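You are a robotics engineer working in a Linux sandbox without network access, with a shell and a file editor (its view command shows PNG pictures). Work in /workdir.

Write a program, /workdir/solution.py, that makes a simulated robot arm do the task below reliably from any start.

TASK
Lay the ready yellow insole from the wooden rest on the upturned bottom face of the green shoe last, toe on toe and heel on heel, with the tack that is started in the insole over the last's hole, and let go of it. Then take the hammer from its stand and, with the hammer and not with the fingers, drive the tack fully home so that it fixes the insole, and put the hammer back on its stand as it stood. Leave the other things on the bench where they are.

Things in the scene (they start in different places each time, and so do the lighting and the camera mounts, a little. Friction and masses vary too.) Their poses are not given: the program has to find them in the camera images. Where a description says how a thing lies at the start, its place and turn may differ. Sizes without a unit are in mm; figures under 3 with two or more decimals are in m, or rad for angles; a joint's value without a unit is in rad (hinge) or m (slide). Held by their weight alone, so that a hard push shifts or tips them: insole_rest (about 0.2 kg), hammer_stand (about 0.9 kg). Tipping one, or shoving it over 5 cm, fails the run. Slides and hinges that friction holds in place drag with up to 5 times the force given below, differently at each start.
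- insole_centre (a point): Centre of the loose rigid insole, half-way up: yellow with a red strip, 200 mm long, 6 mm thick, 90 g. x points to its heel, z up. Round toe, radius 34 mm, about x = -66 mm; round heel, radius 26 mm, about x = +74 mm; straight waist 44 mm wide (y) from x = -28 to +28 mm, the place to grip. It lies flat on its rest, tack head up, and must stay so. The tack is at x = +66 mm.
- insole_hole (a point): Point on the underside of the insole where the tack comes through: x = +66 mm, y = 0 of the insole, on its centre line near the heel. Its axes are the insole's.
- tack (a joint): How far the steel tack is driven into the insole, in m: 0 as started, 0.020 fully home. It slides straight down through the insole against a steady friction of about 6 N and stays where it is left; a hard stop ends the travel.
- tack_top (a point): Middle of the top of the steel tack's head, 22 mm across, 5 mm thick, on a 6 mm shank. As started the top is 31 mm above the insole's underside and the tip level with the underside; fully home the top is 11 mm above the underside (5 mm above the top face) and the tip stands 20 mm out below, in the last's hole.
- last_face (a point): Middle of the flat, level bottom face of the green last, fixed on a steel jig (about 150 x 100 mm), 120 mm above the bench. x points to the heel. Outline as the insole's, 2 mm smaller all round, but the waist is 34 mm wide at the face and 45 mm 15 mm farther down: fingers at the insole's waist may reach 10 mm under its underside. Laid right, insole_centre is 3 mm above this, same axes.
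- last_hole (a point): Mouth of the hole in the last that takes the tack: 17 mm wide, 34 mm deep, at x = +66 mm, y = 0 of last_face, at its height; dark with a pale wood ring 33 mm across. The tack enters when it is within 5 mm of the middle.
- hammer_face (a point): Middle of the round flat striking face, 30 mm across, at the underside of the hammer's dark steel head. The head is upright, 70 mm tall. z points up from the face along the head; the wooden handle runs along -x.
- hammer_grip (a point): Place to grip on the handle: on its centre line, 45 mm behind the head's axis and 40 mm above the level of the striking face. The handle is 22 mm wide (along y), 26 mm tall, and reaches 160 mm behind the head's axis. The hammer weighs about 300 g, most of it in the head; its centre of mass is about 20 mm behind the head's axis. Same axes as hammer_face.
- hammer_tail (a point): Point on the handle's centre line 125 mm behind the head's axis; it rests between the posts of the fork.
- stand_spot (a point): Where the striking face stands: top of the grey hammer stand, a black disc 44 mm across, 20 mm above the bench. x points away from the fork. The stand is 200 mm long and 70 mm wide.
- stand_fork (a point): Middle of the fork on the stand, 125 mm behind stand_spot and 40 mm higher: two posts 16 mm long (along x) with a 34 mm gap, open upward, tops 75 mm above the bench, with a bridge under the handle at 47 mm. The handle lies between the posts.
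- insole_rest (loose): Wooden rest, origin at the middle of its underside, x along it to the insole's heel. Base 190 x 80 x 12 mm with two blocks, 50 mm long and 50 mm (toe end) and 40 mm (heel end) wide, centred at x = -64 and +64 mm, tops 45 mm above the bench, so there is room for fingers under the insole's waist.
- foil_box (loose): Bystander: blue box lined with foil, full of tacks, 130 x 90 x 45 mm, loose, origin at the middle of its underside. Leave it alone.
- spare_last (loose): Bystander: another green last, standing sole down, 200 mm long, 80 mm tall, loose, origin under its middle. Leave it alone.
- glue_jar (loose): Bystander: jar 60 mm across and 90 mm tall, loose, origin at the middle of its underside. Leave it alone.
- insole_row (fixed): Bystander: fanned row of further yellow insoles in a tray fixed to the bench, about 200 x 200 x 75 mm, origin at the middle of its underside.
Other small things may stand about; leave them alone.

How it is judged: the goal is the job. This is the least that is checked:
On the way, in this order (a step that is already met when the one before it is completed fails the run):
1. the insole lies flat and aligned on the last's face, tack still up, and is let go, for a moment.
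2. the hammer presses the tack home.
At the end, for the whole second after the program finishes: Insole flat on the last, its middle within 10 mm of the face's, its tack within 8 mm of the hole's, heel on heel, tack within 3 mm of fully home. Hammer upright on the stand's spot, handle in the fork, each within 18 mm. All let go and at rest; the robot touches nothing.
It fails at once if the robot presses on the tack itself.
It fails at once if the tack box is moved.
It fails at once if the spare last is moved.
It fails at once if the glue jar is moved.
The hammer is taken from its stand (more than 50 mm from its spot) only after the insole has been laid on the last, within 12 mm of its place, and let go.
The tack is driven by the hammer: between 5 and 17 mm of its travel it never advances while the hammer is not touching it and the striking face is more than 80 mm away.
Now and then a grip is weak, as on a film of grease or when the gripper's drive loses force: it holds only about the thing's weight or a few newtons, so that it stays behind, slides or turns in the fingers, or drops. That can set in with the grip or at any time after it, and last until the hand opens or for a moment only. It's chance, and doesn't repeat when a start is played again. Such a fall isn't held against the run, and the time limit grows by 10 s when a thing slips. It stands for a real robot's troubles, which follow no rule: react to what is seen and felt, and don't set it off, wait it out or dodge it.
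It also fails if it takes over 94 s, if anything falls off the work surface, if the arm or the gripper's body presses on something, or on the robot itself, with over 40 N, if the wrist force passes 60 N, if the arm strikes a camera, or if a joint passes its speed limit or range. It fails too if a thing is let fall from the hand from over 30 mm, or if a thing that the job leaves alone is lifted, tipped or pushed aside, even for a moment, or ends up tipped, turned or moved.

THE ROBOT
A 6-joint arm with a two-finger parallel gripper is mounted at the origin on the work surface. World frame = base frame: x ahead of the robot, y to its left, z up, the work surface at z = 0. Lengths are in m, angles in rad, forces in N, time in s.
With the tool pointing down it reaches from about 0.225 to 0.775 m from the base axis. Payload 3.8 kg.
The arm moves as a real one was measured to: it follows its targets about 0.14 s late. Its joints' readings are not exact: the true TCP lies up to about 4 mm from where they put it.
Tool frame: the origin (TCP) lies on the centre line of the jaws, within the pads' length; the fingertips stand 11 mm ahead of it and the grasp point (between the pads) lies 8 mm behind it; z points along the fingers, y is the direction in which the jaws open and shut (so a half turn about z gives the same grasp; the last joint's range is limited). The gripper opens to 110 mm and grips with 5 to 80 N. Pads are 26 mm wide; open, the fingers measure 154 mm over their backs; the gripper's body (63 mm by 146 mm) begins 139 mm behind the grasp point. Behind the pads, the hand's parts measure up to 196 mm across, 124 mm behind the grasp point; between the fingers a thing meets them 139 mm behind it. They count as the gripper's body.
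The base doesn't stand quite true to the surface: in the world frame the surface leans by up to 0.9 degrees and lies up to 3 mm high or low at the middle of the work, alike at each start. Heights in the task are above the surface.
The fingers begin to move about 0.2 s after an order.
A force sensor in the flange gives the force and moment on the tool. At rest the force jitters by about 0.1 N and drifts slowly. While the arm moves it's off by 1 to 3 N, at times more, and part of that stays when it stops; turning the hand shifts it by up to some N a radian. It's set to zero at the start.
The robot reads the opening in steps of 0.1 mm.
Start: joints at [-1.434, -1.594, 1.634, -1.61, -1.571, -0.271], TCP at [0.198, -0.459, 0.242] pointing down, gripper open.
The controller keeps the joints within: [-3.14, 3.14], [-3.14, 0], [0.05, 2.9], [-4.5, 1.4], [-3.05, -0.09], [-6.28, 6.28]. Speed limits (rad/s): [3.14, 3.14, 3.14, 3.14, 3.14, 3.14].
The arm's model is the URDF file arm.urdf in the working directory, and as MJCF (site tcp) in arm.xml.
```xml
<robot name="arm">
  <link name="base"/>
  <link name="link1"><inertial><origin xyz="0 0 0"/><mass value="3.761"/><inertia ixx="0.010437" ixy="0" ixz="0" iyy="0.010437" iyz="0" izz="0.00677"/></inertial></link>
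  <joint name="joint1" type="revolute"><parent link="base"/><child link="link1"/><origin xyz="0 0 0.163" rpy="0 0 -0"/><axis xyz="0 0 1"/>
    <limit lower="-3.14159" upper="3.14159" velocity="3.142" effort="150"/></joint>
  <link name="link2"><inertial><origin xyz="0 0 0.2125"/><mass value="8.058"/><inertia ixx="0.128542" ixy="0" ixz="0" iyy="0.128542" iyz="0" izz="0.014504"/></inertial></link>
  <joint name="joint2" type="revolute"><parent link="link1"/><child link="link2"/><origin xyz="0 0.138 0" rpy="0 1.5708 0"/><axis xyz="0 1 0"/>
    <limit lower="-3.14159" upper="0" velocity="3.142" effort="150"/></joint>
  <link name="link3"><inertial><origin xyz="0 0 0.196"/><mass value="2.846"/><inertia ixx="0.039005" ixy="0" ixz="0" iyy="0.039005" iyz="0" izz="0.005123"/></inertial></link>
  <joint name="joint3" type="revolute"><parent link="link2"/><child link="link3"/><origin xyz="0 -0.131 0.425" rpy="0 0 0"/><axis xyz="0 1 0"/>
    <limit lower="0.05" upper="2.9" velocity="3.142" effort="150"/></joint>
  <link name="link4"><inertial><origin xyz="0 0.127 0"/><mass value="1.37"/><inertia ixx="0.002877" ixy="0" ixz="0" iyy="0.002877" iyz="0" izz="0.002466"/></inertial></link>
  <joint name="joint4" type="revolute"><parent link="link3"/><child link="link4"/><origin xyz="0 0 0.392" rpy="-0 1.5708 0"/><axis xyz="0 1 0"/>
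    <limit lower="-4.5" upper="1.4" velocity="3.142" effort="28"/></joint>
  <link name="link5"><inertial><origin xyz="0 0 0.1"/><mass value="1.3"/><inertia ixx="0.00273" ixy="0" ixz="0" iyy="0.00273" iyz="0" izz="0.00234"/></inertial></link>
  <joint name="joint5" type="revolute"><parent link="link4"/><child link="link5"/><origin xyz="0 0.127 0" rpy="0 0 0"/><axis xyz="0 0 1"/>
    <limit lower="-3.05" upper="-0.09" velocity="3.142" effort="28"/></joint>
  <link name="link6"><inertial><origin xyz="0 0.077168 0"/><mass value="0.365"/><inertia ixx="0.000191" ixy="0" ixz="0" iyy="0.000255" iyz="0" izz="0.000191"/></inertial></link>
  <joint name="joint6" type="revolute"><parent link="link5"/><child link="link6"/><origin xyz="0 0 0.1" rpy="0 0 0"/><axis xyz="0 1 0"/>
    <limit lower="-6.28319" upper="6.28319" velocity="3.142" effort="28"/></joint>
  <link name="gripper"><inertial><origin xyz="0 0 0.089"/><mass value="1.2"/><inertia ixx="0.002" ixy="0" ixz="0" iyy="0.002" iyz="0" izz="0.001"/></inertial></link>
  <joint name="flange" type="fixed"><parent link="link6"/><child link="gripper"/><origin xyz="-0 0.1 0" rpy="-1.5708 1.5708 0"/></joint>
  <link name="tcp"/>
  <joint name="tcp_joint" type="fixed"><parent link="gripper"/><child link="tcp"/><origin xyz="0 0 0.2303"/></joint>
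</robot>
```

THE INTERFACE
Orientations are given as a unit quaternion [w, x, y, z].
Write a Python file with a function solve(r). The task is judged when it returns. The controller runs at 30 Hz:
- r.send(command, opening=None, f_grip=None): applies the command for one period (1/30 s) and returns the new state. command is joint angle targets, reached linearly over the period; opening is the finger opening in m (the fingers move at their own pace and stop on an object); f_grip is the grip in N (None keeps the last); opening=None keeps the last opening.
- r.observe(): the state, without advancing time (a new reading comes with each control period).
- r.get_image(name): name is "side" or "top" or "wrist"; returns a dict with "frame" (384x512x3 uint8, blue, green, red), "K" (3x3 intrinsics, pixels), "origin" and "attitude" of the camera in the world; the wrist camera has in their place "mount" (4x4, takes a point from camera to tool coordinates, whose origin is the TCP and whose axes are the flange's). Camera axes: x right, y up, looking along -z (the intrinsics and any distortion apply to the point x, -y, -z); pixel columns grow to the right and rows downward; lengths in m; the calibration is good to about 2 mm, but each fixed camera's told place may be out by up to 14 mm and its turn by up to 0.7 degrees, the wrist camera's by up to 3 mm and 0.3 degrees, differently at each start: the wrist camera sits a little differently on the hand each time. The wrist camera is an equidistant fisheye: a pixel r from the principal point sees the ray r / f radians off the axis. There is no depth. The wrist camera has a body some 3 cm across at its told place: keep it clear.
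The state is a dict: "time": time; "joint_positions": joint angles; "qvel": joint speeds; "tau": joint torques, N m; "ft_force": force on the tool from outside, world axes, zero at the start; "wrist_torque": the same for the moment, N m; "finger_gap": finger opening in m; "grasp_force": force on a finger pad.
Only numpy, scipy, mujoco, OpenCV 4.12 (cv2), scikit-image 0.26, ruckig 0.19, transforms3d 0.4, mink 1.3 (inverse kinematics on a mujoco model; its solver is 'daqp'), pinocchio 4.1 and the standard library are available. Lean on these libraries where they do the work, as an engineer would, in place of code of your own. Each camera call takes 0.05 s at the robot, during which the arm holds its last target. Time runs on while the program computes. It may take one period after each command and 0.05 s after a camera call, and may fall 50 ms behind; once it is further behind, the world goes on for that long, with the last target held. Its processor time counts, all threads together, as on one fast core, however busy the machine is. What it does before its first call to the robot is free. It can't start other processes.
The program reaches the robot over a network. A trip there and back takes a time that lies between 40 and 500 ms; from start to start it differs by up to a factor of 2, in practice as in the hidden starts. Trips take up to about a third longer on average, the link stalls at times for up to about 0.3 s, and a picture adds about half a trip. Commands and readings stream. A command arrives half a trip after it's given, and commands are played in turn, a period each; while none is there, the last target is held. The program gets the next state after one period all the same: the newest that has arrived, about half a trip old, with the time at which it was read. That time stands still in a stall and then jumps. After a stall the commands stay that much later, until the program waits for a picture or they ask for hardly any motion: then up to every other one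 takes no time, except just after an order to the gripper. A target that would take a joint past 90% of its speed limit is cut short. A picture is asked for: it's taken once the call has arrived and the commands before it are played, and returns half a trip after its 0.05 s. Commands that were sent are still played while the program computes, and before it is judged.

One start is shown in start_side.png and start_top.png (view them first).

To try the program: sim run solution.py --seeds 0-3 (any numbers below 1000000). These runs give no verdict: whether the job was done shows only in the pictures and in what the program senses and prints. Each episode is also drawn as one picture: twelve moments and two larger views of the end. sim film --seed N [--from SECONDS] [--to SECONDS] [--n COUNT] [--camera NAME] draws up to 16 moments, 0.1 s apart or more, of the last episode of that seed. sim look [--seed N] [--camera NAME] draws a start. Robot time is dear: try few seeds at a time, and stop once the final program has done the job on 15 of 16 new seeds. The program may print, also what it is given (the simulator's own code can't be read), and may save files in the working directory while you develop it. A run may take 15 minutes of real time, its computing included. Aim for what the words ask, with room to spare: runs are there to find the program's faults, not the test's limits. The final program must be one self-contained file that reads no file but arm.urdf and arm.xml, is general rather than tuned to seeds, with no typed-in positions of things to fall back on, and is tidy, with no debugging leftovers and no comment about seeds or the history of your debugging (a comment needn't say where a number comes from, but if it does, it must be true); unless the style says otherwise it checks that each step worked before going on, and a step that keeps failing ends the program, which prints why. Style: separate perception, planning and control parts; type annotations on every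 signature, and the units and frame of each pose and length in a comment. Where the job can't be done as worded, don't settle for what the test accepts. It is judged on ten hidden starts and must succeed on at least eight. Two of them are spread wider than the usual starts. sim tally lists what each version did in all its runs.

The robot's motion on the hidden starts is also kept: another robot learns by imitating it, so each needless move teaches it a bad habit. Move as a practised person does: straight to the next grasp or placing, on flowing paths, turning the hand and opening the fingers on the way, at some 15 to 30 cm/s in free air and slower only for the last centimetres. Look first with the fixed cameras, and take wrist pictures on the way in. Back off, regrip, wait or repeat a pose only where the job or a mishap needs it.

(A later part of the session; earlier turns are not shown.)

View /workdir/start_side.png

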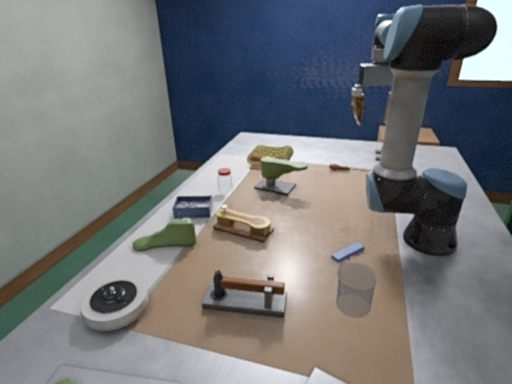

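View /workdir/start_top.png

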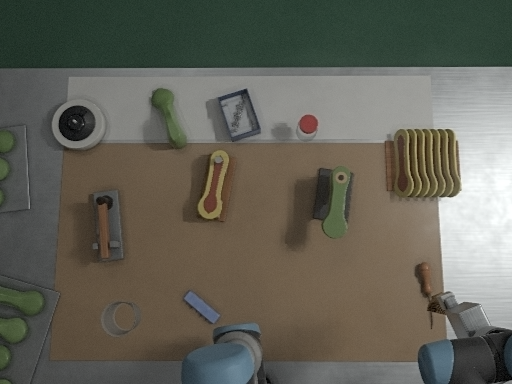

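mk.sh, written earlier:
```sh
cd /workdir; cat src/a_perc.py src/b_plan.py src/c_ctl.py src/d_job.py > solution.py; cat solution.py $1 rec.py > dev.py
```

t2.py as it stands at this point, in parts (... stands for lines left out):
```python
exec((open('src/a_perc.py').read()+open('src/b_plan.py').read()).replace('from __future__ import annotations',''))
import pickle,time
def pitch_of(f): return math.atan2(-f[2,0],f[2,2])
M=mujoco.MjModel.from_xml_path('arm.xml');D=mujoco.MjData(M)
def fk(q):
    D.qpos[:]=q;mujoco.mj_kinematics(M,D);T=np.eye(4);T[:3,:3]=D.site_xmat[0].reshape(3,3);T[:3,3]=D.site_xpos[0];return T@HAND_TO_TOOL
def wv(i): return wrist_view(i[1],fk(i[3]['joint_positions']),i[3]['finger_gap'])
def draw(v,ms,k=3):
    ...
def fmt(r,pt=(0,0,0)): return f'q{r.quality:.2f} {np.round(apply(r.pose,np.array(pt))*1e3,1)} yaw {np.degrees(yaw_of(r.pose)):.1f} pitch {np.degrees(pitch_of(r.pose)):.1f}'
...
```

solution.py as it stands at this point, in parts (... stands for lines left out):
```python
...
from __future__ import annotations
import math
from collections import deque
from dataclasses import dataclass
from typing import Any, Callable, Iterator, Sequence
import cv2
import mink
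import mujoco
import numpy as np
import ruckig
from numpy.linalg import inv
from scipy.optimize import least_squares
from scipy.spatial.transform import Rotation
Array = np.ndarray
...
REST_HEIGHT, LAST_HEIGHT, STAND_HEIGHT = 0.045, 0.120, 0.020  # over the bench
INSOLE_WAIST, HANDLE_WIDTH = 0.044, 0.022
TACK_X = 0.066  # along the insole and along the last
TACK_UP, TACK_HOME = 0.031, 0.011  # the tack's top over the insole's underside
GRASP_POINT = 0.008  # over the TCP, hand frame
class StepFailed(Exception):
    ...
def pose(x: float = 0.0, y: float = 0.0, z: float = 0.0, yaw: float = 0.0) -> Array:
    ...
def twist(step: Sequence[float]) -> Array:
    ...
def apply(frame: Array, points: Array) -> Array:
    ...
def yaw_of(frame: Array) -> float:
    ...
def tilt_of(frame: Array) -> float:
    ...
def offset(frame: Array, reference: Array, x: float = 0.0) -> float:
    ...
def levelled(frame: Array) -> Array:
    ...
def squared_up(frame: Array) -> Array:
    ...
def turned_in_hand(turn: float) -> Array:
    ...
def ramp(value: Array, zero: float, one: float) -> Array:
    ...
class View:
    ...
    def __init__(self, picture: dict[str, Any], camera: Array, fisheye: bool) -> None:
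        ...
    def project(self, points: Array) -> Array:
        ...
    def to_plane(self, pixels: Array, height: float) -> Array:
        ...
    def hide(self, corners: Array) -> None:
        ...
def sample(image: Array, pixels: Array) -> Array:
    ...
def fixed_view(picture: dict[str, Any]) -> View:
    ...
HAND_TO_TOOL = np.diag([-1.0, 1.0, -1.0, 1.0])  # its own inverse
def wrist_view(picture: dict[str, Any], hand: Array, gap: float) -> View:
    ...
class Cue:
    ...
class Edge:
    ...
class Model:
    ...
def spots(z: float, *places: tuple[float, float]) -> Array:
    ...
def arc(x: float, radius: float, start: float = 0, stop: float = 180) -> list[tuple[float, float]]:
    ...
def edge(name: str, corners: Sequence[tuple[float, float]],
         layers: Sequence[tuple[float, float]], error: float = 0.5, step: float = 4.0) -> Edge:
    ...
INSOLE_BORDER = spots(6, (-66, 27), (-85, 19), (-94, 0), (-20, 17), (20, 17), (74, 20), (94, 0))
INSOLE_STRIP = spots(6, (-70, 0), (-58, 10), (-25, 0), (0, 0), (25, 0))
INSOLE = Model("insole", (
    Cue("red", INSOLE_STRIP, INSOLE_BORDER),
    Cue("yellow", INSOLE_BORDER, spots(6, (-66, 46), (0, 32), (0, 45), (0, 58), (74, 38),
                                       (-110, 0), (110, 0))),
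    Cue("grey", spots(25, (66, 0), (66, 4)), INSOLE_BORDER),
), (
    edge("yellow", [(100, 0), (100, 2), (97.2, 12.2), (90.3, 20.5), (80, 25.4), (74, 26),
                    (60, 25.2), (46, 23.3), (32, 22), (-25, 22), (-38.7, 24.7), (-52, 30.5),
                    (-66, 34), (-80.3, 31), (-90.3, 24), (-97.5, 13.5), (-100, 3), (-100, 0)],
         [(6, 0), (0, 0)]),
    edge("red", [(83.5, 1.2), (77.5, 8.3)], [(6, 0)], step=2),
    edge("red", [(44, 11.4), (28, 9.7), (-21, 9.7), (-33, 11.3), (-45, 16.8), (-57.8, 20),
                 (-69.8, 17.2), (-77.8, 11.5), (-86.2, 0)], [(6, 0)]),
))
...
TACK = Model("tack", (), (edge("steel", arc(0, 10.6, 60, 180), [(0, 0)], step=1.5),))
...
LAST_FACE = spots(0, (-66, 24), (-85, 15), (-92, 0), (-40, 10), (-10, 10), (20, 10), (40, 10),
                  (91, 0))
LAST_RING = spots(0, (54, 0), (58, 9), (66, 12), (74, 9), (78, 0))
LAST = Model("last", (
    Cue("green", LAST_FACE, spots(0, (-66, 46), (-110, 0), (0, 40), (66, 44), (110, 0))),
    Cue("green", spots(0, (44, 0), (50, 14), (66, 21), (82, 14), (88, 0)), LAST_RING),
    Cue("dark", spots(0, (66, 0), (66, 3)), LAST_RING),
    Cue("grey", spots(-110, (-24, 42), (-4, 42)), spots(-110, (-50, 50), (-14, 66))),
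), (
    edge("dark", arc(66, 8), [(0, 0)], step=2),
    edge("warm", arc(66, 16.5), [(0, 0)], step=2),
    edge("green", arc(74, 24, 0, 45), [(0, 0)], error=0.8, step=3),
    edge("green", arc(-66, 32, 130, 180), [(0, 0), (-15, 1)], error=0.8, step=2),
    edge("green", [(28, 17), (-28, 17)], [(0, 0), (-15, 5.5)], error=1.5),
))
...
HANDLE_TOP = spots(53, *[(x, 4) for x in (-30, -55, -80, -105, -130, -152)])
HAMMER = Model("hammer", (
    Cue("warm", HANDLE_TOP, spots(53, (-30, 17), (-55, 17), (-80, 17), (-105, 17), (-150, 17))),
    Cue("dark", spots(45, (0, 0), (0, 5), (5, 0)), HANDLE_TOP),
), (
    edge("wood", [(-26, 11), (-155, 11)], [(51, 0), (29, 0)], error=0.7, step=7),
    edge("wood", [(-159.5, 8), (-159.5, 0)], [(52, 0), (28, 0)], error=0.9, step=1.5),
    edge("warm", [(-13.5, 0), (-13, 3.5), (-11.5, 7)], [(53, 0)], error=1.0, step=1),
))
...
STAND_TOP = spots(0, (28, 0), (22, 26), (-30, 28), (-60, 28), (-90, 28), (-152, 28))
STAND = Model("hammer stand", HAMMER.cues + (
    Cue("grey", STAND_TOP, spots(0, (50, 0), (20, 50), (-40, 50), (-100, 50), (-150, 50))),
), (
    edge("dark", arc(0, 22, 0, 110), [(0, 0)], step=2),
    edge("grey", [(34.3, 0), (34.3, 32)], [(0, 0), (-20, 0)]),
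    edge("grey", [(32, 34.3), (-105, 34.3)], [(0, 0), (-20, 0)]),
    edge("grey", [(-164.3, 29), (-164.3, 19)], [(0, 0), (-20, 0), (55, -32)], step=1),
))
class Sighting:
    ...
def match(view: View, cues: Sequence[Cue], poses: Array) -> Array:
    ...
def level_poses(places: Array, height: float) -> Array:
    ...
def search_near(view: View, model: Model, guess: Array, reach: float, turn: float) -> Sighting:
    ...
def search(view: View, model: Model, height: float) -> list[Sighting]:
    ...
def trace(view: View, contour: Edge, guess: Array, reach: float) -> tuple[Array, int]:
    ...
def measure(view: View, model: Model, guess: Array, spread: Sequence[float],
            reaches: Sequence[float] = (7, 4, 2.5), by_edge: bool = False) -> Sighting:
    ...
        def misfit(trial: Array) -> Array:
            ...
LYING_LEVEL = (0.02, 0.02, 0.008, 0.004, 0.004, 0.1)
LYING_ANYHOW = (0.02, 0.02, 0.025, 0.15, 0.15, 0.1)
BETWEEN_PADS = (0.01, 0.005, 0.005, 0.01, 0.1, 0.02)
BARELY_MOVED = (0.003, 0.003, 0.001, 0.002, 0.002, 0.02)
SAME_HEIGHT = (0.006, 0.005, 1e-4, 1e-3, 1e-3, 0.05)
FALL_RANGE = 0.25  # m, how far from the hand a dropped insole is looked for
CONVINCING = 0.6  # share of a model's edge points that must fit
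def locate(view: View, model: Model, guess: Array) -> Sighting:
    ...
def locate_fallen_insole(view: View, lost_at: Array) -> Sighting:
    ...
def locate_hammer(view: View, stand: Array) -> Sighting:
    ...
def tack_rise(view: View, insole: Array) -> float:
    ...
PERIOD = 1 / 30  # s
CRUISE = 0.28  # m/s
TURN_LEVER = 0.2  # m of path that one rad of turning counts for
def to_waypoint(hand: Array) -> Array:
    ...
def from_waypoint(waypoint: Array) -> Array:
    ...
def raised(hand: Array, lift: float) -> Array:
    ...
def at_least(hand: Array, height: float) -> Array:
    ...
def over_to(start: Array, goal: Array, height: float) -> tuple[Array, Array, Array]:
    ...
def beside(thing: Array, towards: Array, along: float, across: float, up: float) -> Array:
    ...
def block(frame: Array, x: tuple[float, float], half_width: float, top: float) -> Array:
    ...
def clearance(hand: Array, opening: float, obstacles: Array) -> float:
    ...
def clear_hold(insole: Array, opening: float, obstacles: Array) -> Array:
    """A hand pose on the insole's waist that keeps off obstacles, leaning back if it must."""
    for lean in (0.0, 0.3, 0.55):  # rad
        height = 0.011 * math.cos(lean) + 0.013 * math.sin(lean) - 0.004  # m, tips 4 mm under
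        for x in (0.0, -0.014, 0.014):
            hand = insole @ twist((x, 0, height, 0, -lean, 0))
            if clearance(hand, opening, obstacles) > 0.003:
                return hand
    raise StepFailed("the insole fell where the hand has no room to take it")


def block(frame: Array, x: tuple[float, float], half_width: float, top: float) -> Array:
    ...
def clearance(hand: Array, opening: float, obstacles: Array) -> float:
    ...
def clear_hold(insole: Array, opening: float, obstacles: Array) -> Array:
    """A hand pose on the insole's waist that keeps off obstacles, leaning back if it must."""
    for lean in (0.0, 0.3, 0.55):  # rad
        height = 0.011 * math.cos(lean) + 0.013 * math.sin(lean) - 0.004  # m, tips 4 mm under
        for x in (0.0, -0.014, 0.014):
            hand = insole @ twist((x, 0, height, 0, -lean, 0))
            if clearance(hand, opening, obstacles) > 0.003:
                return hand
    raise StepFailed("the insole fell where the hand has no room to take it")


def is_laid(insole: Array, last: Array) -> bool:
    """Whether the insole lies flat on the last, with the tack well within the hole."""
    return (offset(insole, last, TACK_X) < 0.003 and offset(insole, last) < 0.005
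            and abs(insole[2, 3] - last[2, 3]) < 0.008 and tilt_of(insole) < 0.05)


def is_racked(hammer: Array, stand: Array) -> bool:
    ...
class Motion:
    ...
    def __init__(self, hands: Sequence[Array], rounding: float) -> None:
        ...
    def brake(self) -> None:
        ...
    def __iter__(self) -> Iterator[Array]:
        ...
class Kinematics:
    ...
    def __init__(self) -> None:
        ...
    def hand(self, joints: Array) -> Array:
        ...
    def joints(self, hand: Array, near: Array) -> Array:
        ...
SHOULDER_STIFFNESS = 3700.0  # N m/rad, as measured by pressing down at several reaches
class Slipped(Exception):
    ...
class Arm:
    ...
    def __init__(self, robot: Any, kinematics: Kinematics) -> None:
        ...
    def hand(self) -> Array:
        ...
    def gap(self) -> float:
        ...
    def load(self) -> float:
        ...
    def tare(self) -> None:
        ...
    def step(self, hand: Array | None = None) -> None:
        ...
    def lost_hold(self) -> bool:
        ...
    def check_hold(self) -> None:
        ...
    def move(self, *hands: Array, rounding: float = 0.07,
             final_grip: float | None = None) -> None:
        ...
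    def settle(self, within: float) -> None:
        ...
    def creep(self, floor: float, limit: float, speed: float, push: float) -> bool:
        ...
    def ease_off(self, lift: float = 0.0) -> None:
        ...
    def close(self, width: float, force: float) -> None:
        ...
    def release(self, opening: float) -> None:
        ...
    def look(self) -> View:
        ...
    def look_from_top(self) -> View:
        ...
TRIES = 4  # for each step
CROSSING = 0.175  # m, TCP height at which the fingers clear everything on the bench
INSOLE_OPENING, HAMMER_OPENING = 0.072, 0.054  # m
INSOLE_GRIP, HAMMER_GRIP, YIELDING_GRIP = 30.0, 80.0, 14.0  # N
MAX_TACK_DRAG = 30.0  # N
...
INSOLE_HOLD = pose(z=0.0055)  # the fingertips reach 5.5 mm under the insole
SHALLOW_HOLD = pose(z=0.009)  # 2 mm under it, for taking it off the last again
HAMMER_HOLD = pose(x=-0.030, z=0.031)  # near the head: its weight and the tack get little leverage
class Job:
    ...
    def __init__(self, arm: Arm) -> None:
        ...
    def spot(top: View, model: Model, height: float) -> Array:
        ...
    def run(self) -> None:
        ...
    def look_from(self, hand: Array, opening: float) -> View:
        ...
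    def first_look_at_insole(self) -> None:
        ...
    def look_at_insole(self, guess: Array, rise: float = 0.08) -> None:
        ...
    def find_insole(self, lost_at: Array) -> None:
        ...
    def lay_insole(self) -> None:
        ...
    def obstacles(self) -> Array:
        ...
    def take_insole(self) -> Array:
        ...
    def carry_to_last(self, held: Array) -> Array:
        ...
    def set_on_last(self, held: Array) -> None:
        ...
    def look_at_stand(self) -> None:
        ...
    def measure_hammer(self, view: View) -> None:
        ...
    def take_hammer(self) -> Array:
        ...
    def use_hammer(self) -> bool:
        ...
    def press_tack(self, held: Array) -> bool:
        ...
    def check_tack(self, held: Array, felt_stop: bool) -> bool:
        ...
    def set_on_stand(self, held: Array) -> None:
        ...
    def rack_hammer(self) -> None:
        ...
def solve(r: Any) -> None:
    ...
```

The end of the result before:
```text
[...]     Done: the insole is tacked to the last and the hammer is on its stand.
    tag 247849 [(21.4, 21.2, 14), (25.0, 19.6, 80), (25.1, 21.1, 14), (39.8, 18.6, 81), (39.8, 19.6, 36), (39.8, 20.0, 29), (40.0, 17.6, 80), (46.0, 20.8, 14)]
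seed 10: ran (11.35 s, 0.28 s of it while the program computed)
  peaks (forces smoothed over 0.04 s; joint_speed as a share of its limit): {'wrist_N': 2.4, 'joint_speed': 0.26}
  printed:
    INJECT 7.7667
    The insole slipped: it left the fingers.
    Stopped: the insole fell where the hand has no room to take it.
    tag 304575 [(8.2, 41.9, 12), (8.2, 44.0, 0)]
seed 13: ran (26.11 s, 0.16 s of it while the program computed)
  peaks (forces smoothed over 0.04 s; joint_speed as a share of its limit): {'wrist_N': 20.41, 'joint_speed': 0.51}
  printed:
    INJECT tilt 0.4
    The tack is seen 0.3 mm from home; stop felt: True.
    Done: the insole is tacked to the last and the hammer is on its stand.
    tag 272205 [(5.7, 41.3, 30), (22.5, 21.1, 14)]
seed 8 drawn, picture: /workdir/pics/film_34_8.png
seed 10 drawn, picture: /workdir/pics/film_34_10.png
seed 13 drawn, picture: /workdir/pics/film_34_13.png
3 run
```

```bash
cd /workdir; cat > t15.py <<'E'
exec(open('an.py').read())
log,imgs=load(304575);w=[i for i in imgs if i[0]=='wrist'];top=fixed_view(imgs[0][1])
I0=search(top,INSOLE,.045)[0].pose;R=levelled(locate(wv(w[0]),INSOLE,I0).pose);E=pose(*(R-I0)[:2,3])
L=E@search(top,LAST,.12)[0].pose;S=E@search(top,STAND,.02)[0].pose
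I=squared_up(locate_fallen_insole(wv(w[-1]),fk(w[-1][3]['joint_positions'])).pose);print(fmt(Sighting(inv(L)@I,1)),fmt(Sighting(inv(S)@I,1)))
B=dict(toe=block(L,(-98,-35),34,0),body=block(L,(-35,100),27,0),st=block(S,(-165,35),35,0),h=block(S,(-160,15),13,58),f=block(S,(-133,-117),31,55))
for lean in (0,.3,.55,.75):
  for x in (0,-.014,.014,-.022):
    hand=I@twist((x,0,0.011*math.cos(lean)+0.013*math.sin(lean)-0.004,0,-lean,0))
    print(lean,x,{k:round(clearance(hand,.058,b)*1e3) for k,b in B.items()})
sheet(247849,'v.png')
E
python t15.py
```

View /workdir/v.png

```text
q1.00 [ -87.    83.2 -119.9] yaw -0.4 pitch -0.0 q1.00 [-65.  -99.5 -19.9] yaw -10.9 pitch -0.0
0 0 {'toe': -23, 'body': 27, 'st': 20, 'h': 24, 'f': 49}
0 -0.014 {'toe': -22, 'body': 41, 'st': 18, 'h': 21, 'f': 35}
0 0.014 {'toe': -23, 'body': 13, 'st': 22, 'h': 26, 'f': 63}
0 -0.022 {'toe': -14, 'body': 49, 'st': 17, 'h': 20, 'f': 27}
0.3 0 {'toe': -12, 'body': 31, 'st': 19, 'h': 7, 'f': 17}
0.3 -0.014 {'toe': 2, 'body': 41, 'st': 17, 'h': 5, 'f': 4}
0.3 0.014 {'toe': -23, 'body': 23, 'st': 20, 'h': 8, 'f': 30}
0.3 -0.022 {'toe': 7, 'body': 49, 'st': 15, 'h': 3, 'f': -2}
0.55 0 {'toe': 1, 'body': 27, 'st': 17, 'h': 3, 'f': -3}
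0.55 -0.014 {'toe': 8, 'body': 37, 'st': 14, 'h': 0, 'f': -15}
0.55 0.014 {'toe': -5, 'body': 23, 'st': 19, 'h': 5, 'f': 9}
0.55 -0.022 {'toe': 10, 'body': 44, 'st': 14, 'h': 0, 'f': -16}
0.75 0 {'toe': 4, 'body': 27, 'st': 13, 'h': -2, 'f': -16}
0.75 -0.014 {'toe': 9, 'body': 36, 'st': 12, 'h': -3, 'f': -18}
0.75 0.014 {'toe': 0, 'body': 23, 'st': 15, 'h': 2, 'f': -10}
0.75 -0.022 {'toe': 12, 'body': 42, 'st': 10, 'h': -5, 'f': -18}
```

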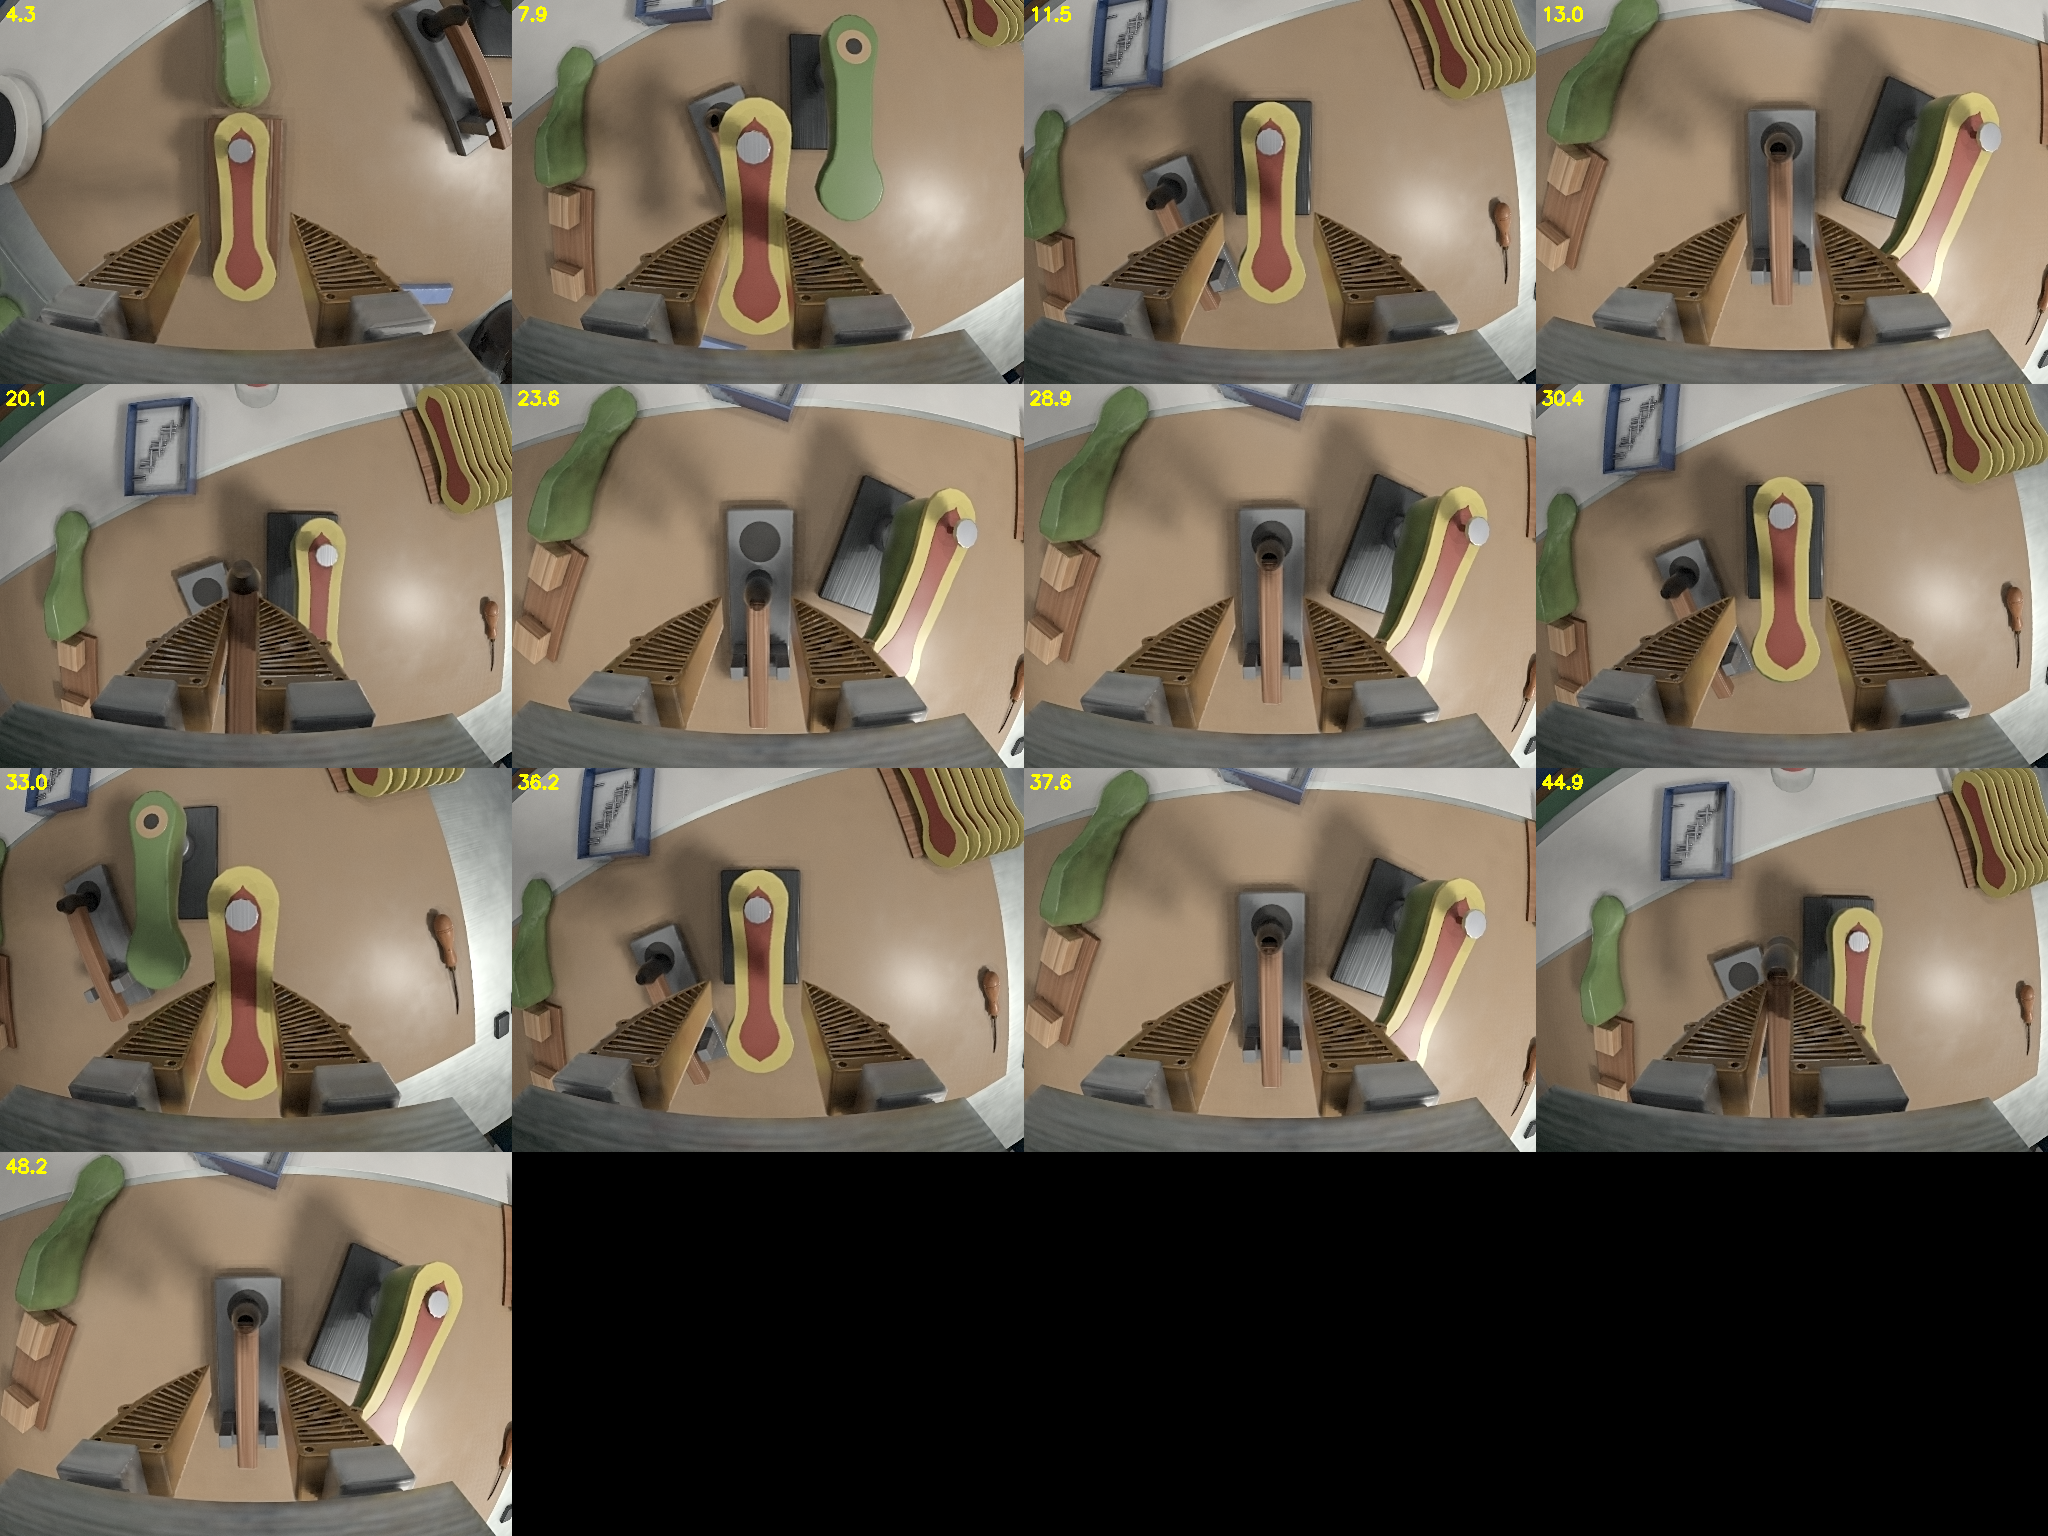

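```bash
cd /workdir; python - <<'E'
p='src/b_plan.py';s=open(p).read()
a=s.index("    for lean in (0.0, 0.3");b=s.index("def is_laid")
s=s[:a]+'''    hands = []
    for lean in (0.0, 0.2, 0.35, 0.5):  # rad
        height = 0.011 * math.cos(lean) + 0.013 * math.sin(lean) - 0.004  # m, tips 4 mm under
        hands += [insole @ twist((x, 0, height, 0, -lean, 0))
                  for x in (0.0, -0.008, 0.008, -0.016, 0.016)]
    room = [min(clearance(hand, opening, obstacles), 0.008) for hand in hands]  # m
    if max(room) < 0:
        raise StepFailed("the insole fell where the hand has no room to take it")
    return hands[int(np.argmax(room))]


'''+s[b:]
open(p,'w').write(s)
E
sh mk.sh hook.py;  sim run dev.py --seeds 10 | grep -v drawn; cat solution.py | sed -n '/^# Planning/,$p'
```

```text
seed 10: ran (33.59 s, 0.38 s of it while the program computed)
  peaks (forces smoothed over 0.04 s; joint_speed as a share of its limit): {'wrist_N': 22.38, 'joint_speed': 0.53}
  printed:
    INJECT 7.7667
    The insole slipped: it left the fingers.
    The tack is seen -0.2 mm from home; stop felt: True.
    Done: the insole is tacked to the last and the hammer is on its stand.
    tag 404575 [(8.2, 44.0, 0), (21.9, 19.6, 80), (29.7, 21.1, 14)]
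1 run
# Planning
# ======================================================================================

PERIOD = 1 / 30  # s
CRUISE = 0.28  # m/s
TURN_LEVER = 0.2  # m of path that one rad of turning counts for


def to_waypoint(hand: Array) -> Array:
    """A pose as (x, y, z) in m and (yaw, pitch, roll) in rad."""
    return np.r_[hand[:3, 3], Rotation.from_matrix(hand[:3, :3]).as_euler("ZYX")]


def from_waypoint(waypoint: Array) -> Array:
    """The inverse of `to_waypoint`."""
    hand = pose(*waypoint[:3])
    hand[:3, :3] = Rotation.from_euler("ZYX", waypoint[3:]).as_matrix()
    return hand


def raised(hand: Array, lift: float) -> Array:
    """A pose moved straight up by `lift` m."""
    return pose(z=lift) @ hand


def at_least(hand: Array, height: float) -> Array:
    """A pose moved straight up to z = height (m) if it is lower."""
    return raised(hand, max(0.0, height - hand[2, 3]))


def over_to(start: Array, goal: Array, height: float) -> tuple[Array, Array, Array]:
    """Hand poses that lead from `start` to `goal`, crossing at z = height (m) or above."""
    if np.linalg.norm(start[:2, 3] - goal[:2, 3]) < 0.04:
        height = goal[2, 3]
    return at_least(start, height), at_least(goal, height), goal


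def beside(thing: Array, towards: Array, along: float, across: float, up: float) -> Array:
    """A pose offset (m) in a thing's frame, across to the side where `towards` is."""
    return thing @ pose(along, math.copysign(across, (inv(thing) @ towards)[1, 3]), up)


def block(frame: Array, x: tuple[float, float], half_width: float, top: float) -> Array:
    """World points (n, 3) in m on a box's top and down its sides; sizes in mm in `frame`."""
    grid = np.meshgrid(np.linspace(*x, 21), np.linspace(-half_width, half_width, 7),
                       [top, top - 20])
    return apply(frame, np.stack(grid, -1).reshape(-1, 3) / 1000)


def clearance(hand: Array, opening: float, obstacles: Array) -> float:
    """Least distance in m from obstacle points (n, 3) to a hand that comes straight down."""
    points = np.vstack([apply(inv(raised(hand, z)), obstacles) for z in np.arange(0, 0.13, 0.01)])
    heights = [-0.011, 0.070, 0.075, 0.125, 0.131]  # m over the TCP: fingers, carriers, body
    depth = np.interp(points[:, 2], heights, [0.013, 0.015, 0.025, 0.025, 0.032])
    width = opening / 2 + np.interp(points[:, 2], heights, [0.004, 0.025, 0.043, 0.043, 0.043])
    return float(np.max([np.abs(points[:, 0]) - depth, np.abs(points[:, 1]) - width,
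                         heights[0] - points[:, 2]], axis=0).min(initial=1.0))


def clear_hold(insole: Array, opening: float, obstacles: Array) -> Array:
    """A hand pose on the insole's waist that keeps off obstacles, leaning back if it must."""
    hands = []
    for lean in (0.0, 0.2, 0.35, 0.5):  # rad
        height = 0.011 * math.cos(lean) + 0.013 * math.sin(lean) - 0.004  # m, tips 4 mm under
        hands += [insole @ twist((x, 0, height, 0, -lean, 0))
                  for x in (0.0, -0.008, 0.008, -0.016, 0.016)]
    room = [min(clearance(hand, opening, obstacles), 0.008) for hand in hands]  # m
    if max(room) < 0:
        raise StepFailed("the insole fell where the hand has no room to take it")
    return hands[int(np.argmax(room))]


def is_laid(insole: Array, last: Array) -> bool:
    """Whether the insole lies flat on the last, with the tack well within the hole."""
    return (offset(insole, last, TACK_X) < 0.003 and offset(insole, last) < 0.005
            and abs(insole[2, 3] - last[2, 3]) < 0.008 and tilt_of(insole) < 0.05)


def is_racked(hammer: Array, stand: Array) -> bool:
    """Whether the hammer stands on the spot with its handle in the fork."""
    return offset(hammer, stand) < 0.010 and offset(hammer, stand, -0.125) < 0.012


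class Motion:
    """A jerk-limited run through hand poses, along straight lines with rounded corners."""

    def __init__(self, hands: Sequence[Array], rounding: float) -> None:
        """`rounding` (m) is how far from a corner the path begins to bend."""
        scale = np.r_[1, 1, 1, [TURN_LEVER] * 3]
        knots = [to_waypoint(hands[0])]
        for hand in hands[1:]:
            if np.linalg.norm((to_waypoint(hand) - knots[-1]) * scale) > 1e-4:
                knots.append(to_waypoint(hand))
        points = [knots[0]]
        t = np.linspace(0, 1, 40)[:, None]
        for index in range(1, len(knots) - 1):
            ends = []
            for other in (index - 1, index + 1):
                leg = knots[other] - knots[index]
                share = 0.9 if other in (0, len(knots) - 1) else 0.5
                ends.append(knots[index] + leg * min(share, rounding / np.linalg.norm(leg * scale)))
            points.extend((1 - t) ** 2 * ends[0] + 2 * t * (1 - t) * knots[index] + t ** 2 * ends[1])
        self.points = np.array(points + [knots[-1]])
        self.run = np.r_[0, np.cumsum(np.linalg.norm(np.diff(self.points, axis=0) * scale, axis=1))]
        self.request = ruckig.InputParameter(1)
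        self.request.target_position = [self.run[-1]]
        self.request.max_velocity = [CRUISE]
        self.request.max_acceleration, self.request.max_jerk = [0.7], [4.0]

    def brake(self) -> None:
        """Come to rest along the path as soon as the limits allow."""
        self.request.control_interface = ruckig.ControlInterface.Velocity
        self.request.max_acceleration, self.request.max_jerk = [1.5], [15.0]

    def __iter__(self) -> Iterator[Array]:
        """One hand pose for each control period."""
        timer, output = ruckig.Ruckig(1, PERIOD), ruckig.OutputParameter(1)
        result = ruckig.Result.Working
        while result == ruckig.Result.Working:
            result = timer.update(self.request, output)
            output.pass_to_input(self.request)
            yield from_waypoint(np.array([np.interp(output.new_position[0], self.run, column)
                                          for column in self.points.T]))


class Kinematics:
    """Joint angles (rad) to hand poses and back."""

    def __init__(self) -> None:
        model = mujoco.MjModel.from_xml_path("arm.xml")
        self.configuration = mink.Configuration(model)
        self.task = mink.FrameTask("tcp", "site", position_cost=1.0, orientation_cost=0.3)
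        self.limits = [mink.ConfigurationLimit(model, min_distance_from_limits=0.03)]

    def hand(self, joints: Array) -> Array:
        self.configuration.update(joints)
        tool = self.configuration.get_transform_frame_to_world("tcp", "site")
        return tool.as_matrix() @ HAND_TO_TOOL

    def joints(self, hand: Array, near: Array) -> Array:
        self.configuration.update(near)
        self.task.set_target(mink.SE3.from_matrix(hand @ HAND_TO_TOOL))
        for _ in range(2):
            change = mink.solve_ik(self.configuration, [self.task], 1.0, "daqp", 1e-5,
                                   limits=self.limits)
            self.configuration.integrate_inplace(change, 1.0)
        return self.configuration.q.copy()


# ======================================================================================
# Control
# ======================================================================================

SHOULDER_STIFFNESS = 3700.0  # N m/rad, as measured by pressing down at several reaches


class Slipped(Exception):
    """The thing in the hand is gone, or is no longer held as it was."""


class Arm:
    """Motion, grip, touch and pictures on top of the robot's interface."""

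    def __init__(self, robot: Any, kinematics: Kinematics) -> None:
        self.robot, self.kinematics = robot, kinematics
        self.state = robot.observe()
        self.command = np.array(self.state["joint_positions"])  # rad
        self.target = kinematics.hand(self.command)  # commanded hand pose
        self.opening: float | None = None  # m
        self.grip: float | None = None  # N
        self.held_width: float | None = None  # m, of the thing that is held
        self.last_held_at = self.target  # hand pose at which a thing was last felt in the fingers
        self.forces: deque[float] = deque([0.0], maxlen=15)  # N, latest readings of world z
        self.zero = 0.0  # N, the reading without contact

    @property
    def hand(self) -> Array:
        """The measured hand pose."""
        return self.kinematics.hand(self.state["joint_positions"])

    @property
    def gap(self) -> float:
        """The measured finger gap, m."""
        return float(self.state["finger_gap"])

    @property
    def load(self) -> float:
        """The upward push on the tool since the last `tare`, N."""
        return float(np.mean(list(self.forces)[-2:])) - self.zero

    def tare(self) -> None:
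        self.zero = float(np.median(self.forces))

    def step(self, hand: Array | None = None) -> None:
        """Command a hand pose, or hold the last one, for one period."""
        if hand is not None:
            self.target, self.command = hand, self.kinematics.joints(hand, self.command)
        self.state = self.robot.send(self.command, self.opening, self.grip)
        self.forces.append(float(self.state["ft_force"][2]))
        if not self.lost_hold() and self.opening == 0.0:
            self.last_held_at = self.hand

    def lost_hold(self) -> bool:
        return self.held_width is not None and self.gap < 0.7 * self.held_width

    def check_hold(self) -> None:
        if self.lost_hold():
            self.held_width = None
            raise Slipped("it left the fingers")

    def move(self, *hands: Array, rounding: float = 0.07,
             final_grip: float | None = None) -> None:
        """Run through hand poses; stop early if the thing in the hand is lost.

        `rounding` (m) is how far from a corner the path begins to bend. `final_grip` (N)
        becomes the grip for the last few centimetres.
        """
        motion = Motion([self.target, *hands], rounding)
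        for hand in motion:
            if final_grip and np.linalg.norm(hand[:3, 3] - hands[-1][:3, 3]) < 0.04:
                self.grip = final_grip
            self.step(hand)
            if self.lost_hold():
                motion.brake()
        self.check_hold()

    def settle(self, within: float) -> None:
        """Wait until the arm, which lags, is within this many m of its target."""
        for _ in range(30):
            if np.linalg.norm(self.hand[:3, 3] - self.target[:3, 3]) < within:
                return
            self.step()

    def creep(self, floor: float, limit: float, speed: float, push: float) -> bool:
        """Go straight down until the load passes `limit` N (True) or the TCP is at z = floor.

        The command moves at up to `speed` m/s, but never gets so far ahead of the measured
        height that a blocked hand would press with over `push` N, even if the link stalls.
        """
        stiffness = SHOULDER_STIFFNESS / np.sum(self.target[:2, 3] ** 2)  # N/m
        waited = 0  # periods without headway
        while waited < 30:
            self.check_hold()
            height, commanded = self.hand[2, 3], self.target[2, 3]
            if self.load > limit:
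                return True
            if height < floor + 0.0005:
                return False
            lowest = max(height - push / stiffness, floor - max(self.load, 0) / stiffness)
            drop = float(np.clip(commanded - lowest, 0, speed * PERIOD))
            waited = waited + 1 if drop < 2e-5 else 0
            self.step(raised(self.target, -drop))
        return self.load > limit / 2

    def ease_off(self, lift: float = 0.0) -> None:
        """Take the load off a contact by commanding the measured height plus `lift` m."""
        self.step(raised(self.target, self.hand[2, 3] + lift - self.target[2, 3]))

    def close(self, width: float, force: float) -> None:
        """Grip a thing `width` m wide with `force` N, and check that it is held firmly."""
        self.settle(0.008)  # the fingers start late, by which time the arm has arrived
        self.opening, self.grip = 0.0, force
        for _ in range(36):
            self.step()
            if 0.7 * width < self.gap < width + 0.006 and self.state["grasp_force"] > 0.7 * force:
                self.held_width = width
                return
        raise Slipped(f"the fingers closed to {1000 * self.gap:.0f} mm "
                      f"with {self.state['grasp_force']:.0f} N")

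    def release(self, opening: float) -> None:
        """Open to `opening` m and wait until the pads are off the thing."""
        free = min(self.gap + 0.005, opening - 0.002)
        self.opening, self.held_width = opening, None
        for _ in range(45):
            self.step()
            if self.gap > free:
                return
        raise StepFailed("the fingers do not open")

    def look(self) -> View:
        """A wrist picture, taken once the arm has all but stopped."""
        self.settle(0.002)
        picture = self.robot.get_image("wrist")
        self.state = self.robot.observe()
        self.check_hold()
        return wrist_view(picture, self.hand, self.gap)

    def look_from_top(self) -> View:
        """A picture from the camera over the bench."""
        picture = self.robot.get_image("top")
        self.state = self.robot.observe()
        return fixed_view(picture)


# ======================================================================================
# The job
# ======================================================================================

TRIES = 4  # for each step
CROSSING = 0.175  # m, TCP height at which the fingers clear everything on the bench
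INSOLE_OPENING, HAMMER_OPENING = 0.072, 0.054  # m
INSOLE_GRIP, HAMMER_GRIP, YIELDING_GRIP = 30.0, 80.0, 14.0  # N
MAX_TACK_DRAG = 30.0  # N
# Hand poses in the thing's own frame.
INSOLE_HOLD = pose(z=0.0055)  # the fingertips reach 5.5 mm under the insole
SHALLOW_HOLD = pose(z=0.009)  # 2 mm under it, for taking it off the last again
HAMMER_HOLD = pose(x=-0.030, z=0.031)  # near the head: its weight and the tack get little leverage


class Job:
    """The steps of the job, each checked, and what is known of where things are."""

    def __init__(self, arm: Arm) -> None:
        self.arm = arm
        self.parked = arm.target  # a hand pose that leaves the top camera's view free
        top = arm.look_from_top()
        # World poses, refined by the wrist camera as the job goes on.
        self.insole = self.spot(top, INSOLE, REST_HEIGHT)
        self.last = self.spot(top, LAST, LAST_HEIGHT)
        self.stand = self.spot(top, STAND, STAND_HEIGHT)
        self.hammer, self.rest = self.stand, self.insole  # the rest's pose is that of its top
        self.insole_fell = False
        self.tack_proud = TACK_UP - TACK_HOME  # m of travel left

    @staticmethod
    def spot(top: View, model: Model, height: float) -> Array:
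        seen = search(top, model, height)[0]
        if seen.quality < 0.15:
            raise StepFailed(f"the top camera does not show the {model.name}")
        return seen.pose

    def run(self) -> None:
        self.first_look_at_insole()
        self.lay_insole()
        self.look_at_stand()
        for _ in range(TRIES):
            home = self.use_hammer()
            self.rack_hammer()
            if home:
                print("Done: the insole is tacked to the last and the hammer is on its stand.")
                return
            # A tack that is well into the hole holds the insole in its place.
            if self.tack_proud > 0.012 and not is_laid(self.insole, self.last):
                self.look_at_insole(self.last, rise=0.055)
                self.lay_insole()
                self.rack_hammer()
        raise StepFailed("the tack would not go home")

    def look_from(self, hand: Array, opening: float) -> View:
        """Take the empty hand to a pose, opening it (m) on the way, and look."""
        self.arm.opening = opening
        self.arm.move(*over_to(self.arm.target, hand, CROSSING))
        return self.arm.look()

    # ---- The insole ------------------------------------------------------------------

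    def first_look_at_insole(self) -> None:
        """Measure the insole, and take the top camera's error out of the other poses."""
        rough = self.insole
        self.look_at_insole(rough)
        error = pose(*(self.insole - rough)[:2, 3])
        self.last, self.stand, self.rest = error @ self.last, error @ self.stand, self.insole

    def look_at_insole(self, guess: Array, rise: float = 0.08) -> None:
        """Measure the insole from `rise` m above where it is expected."""
        view = self.look_from(levelled(guess) @ pose(z=rise), INSOLE_OPENING)
        seen = locate(view, INSOLE, guess)
        if seen.quality > 0.85:
            self.insole = levelled(seen.pose)
        else:
            self.find_insole(guess)

    def find_insole(self, lost_at: Array) -> None:
        """Search for the insole around a pose, by the top camera if the wrist's fails."""
        guess = lost_at
        for _ in range(TRIES - 1):
            view = self.look_from(at_least(levelled(guess) @ pose(x=-0.05), 0.19), 0.09)
            seen = locate_fallen_insole(view, lost_at)
            if seen.quality > 0.8 and offset(seen.pose, guess) < 0.08:
                self.insole, self.insole_fell = squared_up(seen.pose), True
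                return
            if seen.quality < CONVINCING:
                self.arm.move(self.parked)
                self.arm.settle(0.01)
                seen = search(self.arm.look_from_top(), INSOLE, REST_HEIGHT / 2)[0]
                if seen.quality < 0.4 or offset(seen.pose, lost_at) > FALL_RANGE:
                    break
            guess = seen.pose
        raise StepFailed("the insole is not lying tack up anywhere that it can be picked up")

    def lay_insole(self) -> None:
        """Bring the insole from wherever it lies onto the last."""
        for attempt in range(TRIES + 1):
            if is_laid(self.insole, self.last):
                return
            if attempt == TRIES:
                raise StepFailed("the insole would not stay in its place on the last")
            try:
                self.set_on_last(self.carry_to_last(self.take_insole()))
                self.look_at_insole(self.last, rise=0.055)
            except Slipped as slip:
                print(f"The insole slipped: {slip}.")
                self.arm.release(INSOLE_OPENING)
                lost_at = self.arm.last_held_at
                if offset(lost_at, self.insole) < 0.03 and not self.insole_fell:
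                    self.look_at_insole(self.insole)
                else:
                    self.find_insole(lost_at)

    def obstacles(self) -> Array:
        """World points (n, 3) in m on the known things that stand higher than the insole."""
        points = np.vstack([
            block(self.last, (-98, -35), 34, 0), block(self.last, (-35, 100), 27, 0),
            block(self.stand, (-165, 35), 35, 0), block(self.stand, (-160, 15), 13, 58),
            block(self.stand, (-133, -117), 31, 55),
            block(self.rest, (-89, -39), 25, 0), block(self.rest, (39, 89), 20, 0)])
        return points[apply(inv(self.insole), points)[:, 2] > 0.008]

    def take_insole(self) -> Array:
        """Grip the insole by its waist; returns its pose in the hand frame."""
        arm = self.arm
        if self.insole_fell:
            arm.opening = INSOLE_WAIST + 0.014
            hand = clear_hold(self.insole, arm.opening, self.obstacles())
            arm.move(*over_to(arm.target, raised(hand, 0.022), CROSSING))
            arm.tare()
            # The fingertips may meet whatever it has landed on.
            if arm.creep(hand[2, 3], limit=3.0, speed=0.012, push=30.0):
                arm.ease_off(0.001)
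        else:
            on_last = self.insole[2, 3] > LAST_HEIGHT - 0.015
            hand = self.insole @ (SHALLOW_HOLD if on_last else INSOLE_HOLD)
            arm.move(raised(hand, 0.045), hand)
        arm.close(INSOLE_WAIST, INSOLE_GRIP)
        return inv(arm.target) @ self.insole

    def carry_to_last(self, held: Array) -> Array:
        """Carry the insole to where one picture shows both it and the whole last.

        Measures the last, and returns the insole's pose in the hand frame. As both come
        from the same picture, the errors of the camera's mount and of the joints cancel.
        """
        arm = self.arm
        for _ in range(TRIES):
            lookout = beside(self.last, arm.target, -0.085, 0.09, 0.05) @ inv(held)
            arm.move(at_least(arm.target, lookout[2, 3] - 0.015), lookout)
            view = arm.look()
            last = locate(view, LAST, self.last)
            if last.quality > CONVINCING:
                break
            self.last = search(view, LAST, LAST_HEIGHT)[0].pose
        else:
            raise StepFailed("the wrist camera does not show the last")
        self.last = levelled(last.pose)
        fits = []
        for turn in (0.0, -0.2, 0.2, -0.45, 0.45):
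            fits.append(measure(view, INSOLE, arm.hand @ turned_in_hand(turn) @ held, BETWEEN_PADS))
            if fits[-1].quality > 0.9:
                break
        return squared_up(inv(arm.hand) @ max(fits, key=lambda seen: seen.quality).pose)

    def set_on_last(self, held: Array) -> None:
        """Lower the insole until it touches the last, and let go."""
        arm, hand = self.arm, self.last @ inv(held)
        arm.move(raised(hand, 0.03), raised(hand, 0.004), rounding=0.05)
        arm.tare()
        if arm.creep(hand[2, 3] - 0.004, limit=2.5, speed=0.008, push=22.0):
            arm.ease_off()
        arm.release(INSOLE_OPENING)
        self.insole_fell = False

    # ---- The hammer ------------------------------------------------------------------

    def look_at_stand(self) -> None:
        """Measure the stand and the hammer on it."""
        for _ in range(TRIES):
            view = self.look_from(self.stand @ pose(-0.055, 0, 0.1), HAMMER_OPENING)
            seen = locate(view, STAND, self.stand)
            if seen.quality > CONVINCING:
                self.stand = levelled(seen.pose)
                self.measure_hammer(view)
                return
            self.stand = search(view, STAND, STAND_HEIGHT)[0].pose
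        raise StepFailed("the wrist camera does not show the hammer stand")

    def measure_hammer(self, view: View) -> None:
        """Measure the hammer in a picture of the stand."""
        seen = locate_hammer(view, self.stand)
        if seen.quality < 0.55:
            raise StepFailed("the hammer is not upright on its stand and cannot be taken")
        self.hammer = seen.pose

    def take_hammer(self) -> Array:
        """Grip the hammer by its handle; returns its pose in the hand frame."""
        hand = self.hammer @ HAMMER_HOLD
        self.arm.move(raised(hand, 0.055), hand)
        self.arm.close(HANDLE_WIDTH, HAMMER_GRIP)
        return inv(HAMMER_HOLD)

    def use_hammer(self) -> bool:
        """Take the hammer, press the tack, set the hammer back. True if the tack is home."""
        home = False
        try:
            held = self.take_hammer()
            home = self.check_tack(held, self.press_tack(held))
            self.set_on_stand(held)
        except Slipped as slip:
            print(f"The hammer slipped: {slip}.")
            self.arm.release(HAMMER_OPENING)
        return home

    def press_tack(self, held: Array) -> bool:
        """Press the tack down with the face. True if a stop is felt about where it is due."""
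        arm, travel = self.arm, self.tack_proud
        hand = self.insole @ pose(TACK_X, 0, TACK_HOME + travel) @ inv(held)
        arm.move(*over_to(arm.target, raised(hand, 0.005), hand[2, 3] + 0.035), rounding=0.06)
        arm.tare()
        if not arm.creep(hand[2, 3] - 0.012, limit=3.5, speed=0.015, push=40.0):
            return False
        touch = arm.hand[2, 3]  # m
        limit, jammed = MAX_TACK_DRAG + 6.0, False  # N
        if travel > 0.008:
            # Learn the tack's friction on the first stretch, then watch for a rise beyond it.
            jammed = arm.creep(touch - 0.004, limit, speed=0.015, push=43.0)
            limit = min(arm.load, MAX_TACK_DRAG) + 8.0
            jammed = jammed or arm.creep(touch - travel + 0.002, limit, speed=0.018,
                                         push=max(40.0, limit + 10.0))
        stopped = not jammed and arm.creep(touch - travel - 0.006, limit, speed=0.004, push=46.0)
        arm.ease_off()
        return stopped

    def check_tack(self, held: Array, felt_stop: bool) -> bool:
        """Look past the hammer on the way back to the stand. True if the tack is home."""
        arm = self.arm
        lookout = beside(self.insole, self.stand, TACK_X, 0.075, TACK_UP + 0.025) @ inv(held)
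        arm.move(at_least(arm.target, lookout[2, 3]), lookout, rounding=0.03)
        view = arm.look()
        seen = measure(view, INSOLE, self.insole, BARELY_MOVED)
        if seen.quality < CONVINCING:
            seen = locate(view, INSOLE, self.insole)
        self.insole = squared_up(seen.pose)
        proud = tack_rise(view, self.insole) - TACK_HOME  # m, good to about 1.5 mm
        print(f"The tack is seen {1000 * proud:.1f} mm from home; stop felt: {felt_stop}.")
        self.tack_proud = float(np.clip(proud, 0, TACK_UP - TACK_HOME))
        return seen.quality > CONVINCING and proud < (0.0035 if felt_stop else 0.0005)

    def set_on_stand(self, held: Array) -> None:
        """Lower the hammer onto the spot and into the fork, and let go.

        The grip is eased at the end, so that a hammer that has shifted in the fingers is
        righted by the stand instead of being driven into it.
        """
        arm, hand = self.arm, self.stand @ inv(held)
        crossing = hand[2, 3] + LAST_HEIGHT + 0.03
        arm.move(at_least(arm.target, crossing), at_least(hand, crossing), raised(hand, 0.002),
                 rounding=0.06, final_grip=YIELDING_GRIP)
        arm.tare()
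        arm.settle(0.003)
        if arm.creep(hand[2, 3] - 0.012, limit=4.5, speed=0.008, push=22.0):
            arm.ease_off()
        arm.release(HAMMER_OPENING)

    def rack_hammer(self) -> None:
        """See from above that the hammer is in its place on the stand; put it right if not."""
        for _ in range(TRIES):
            view = self.look_from(self.stand @ pose(-0.045, 0, 0.1), HAMMER_OPENING)
            seen = measure(view, STAND, self.stand, SAME_HEIGHT)
            if seen.quality > CONVINCING:
                self.stand = levelled(seen.pose)
            self.measure_hammer(view)
            if is_racked(self.hammer, self.stand):
                return
            try:
                self.set_on_stand(self.take_hammer())
            except Slipped as slip:
                print(f"The hammer slipped: {slip}.")
                self.arm.release(HAMMER_OPENING)
        raise StepFailed("the hammer would not stay on its stand")


def solve(r: Any) -> None:
    """Do the job on the robot `r`; if a step keeps failing, say why and stop."""
    arm = Arm(r, Kinematics())
    try:
        Job(arm).run()
    except StepFailed as reason:
        print(f"Stopped: {reason}.")
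```

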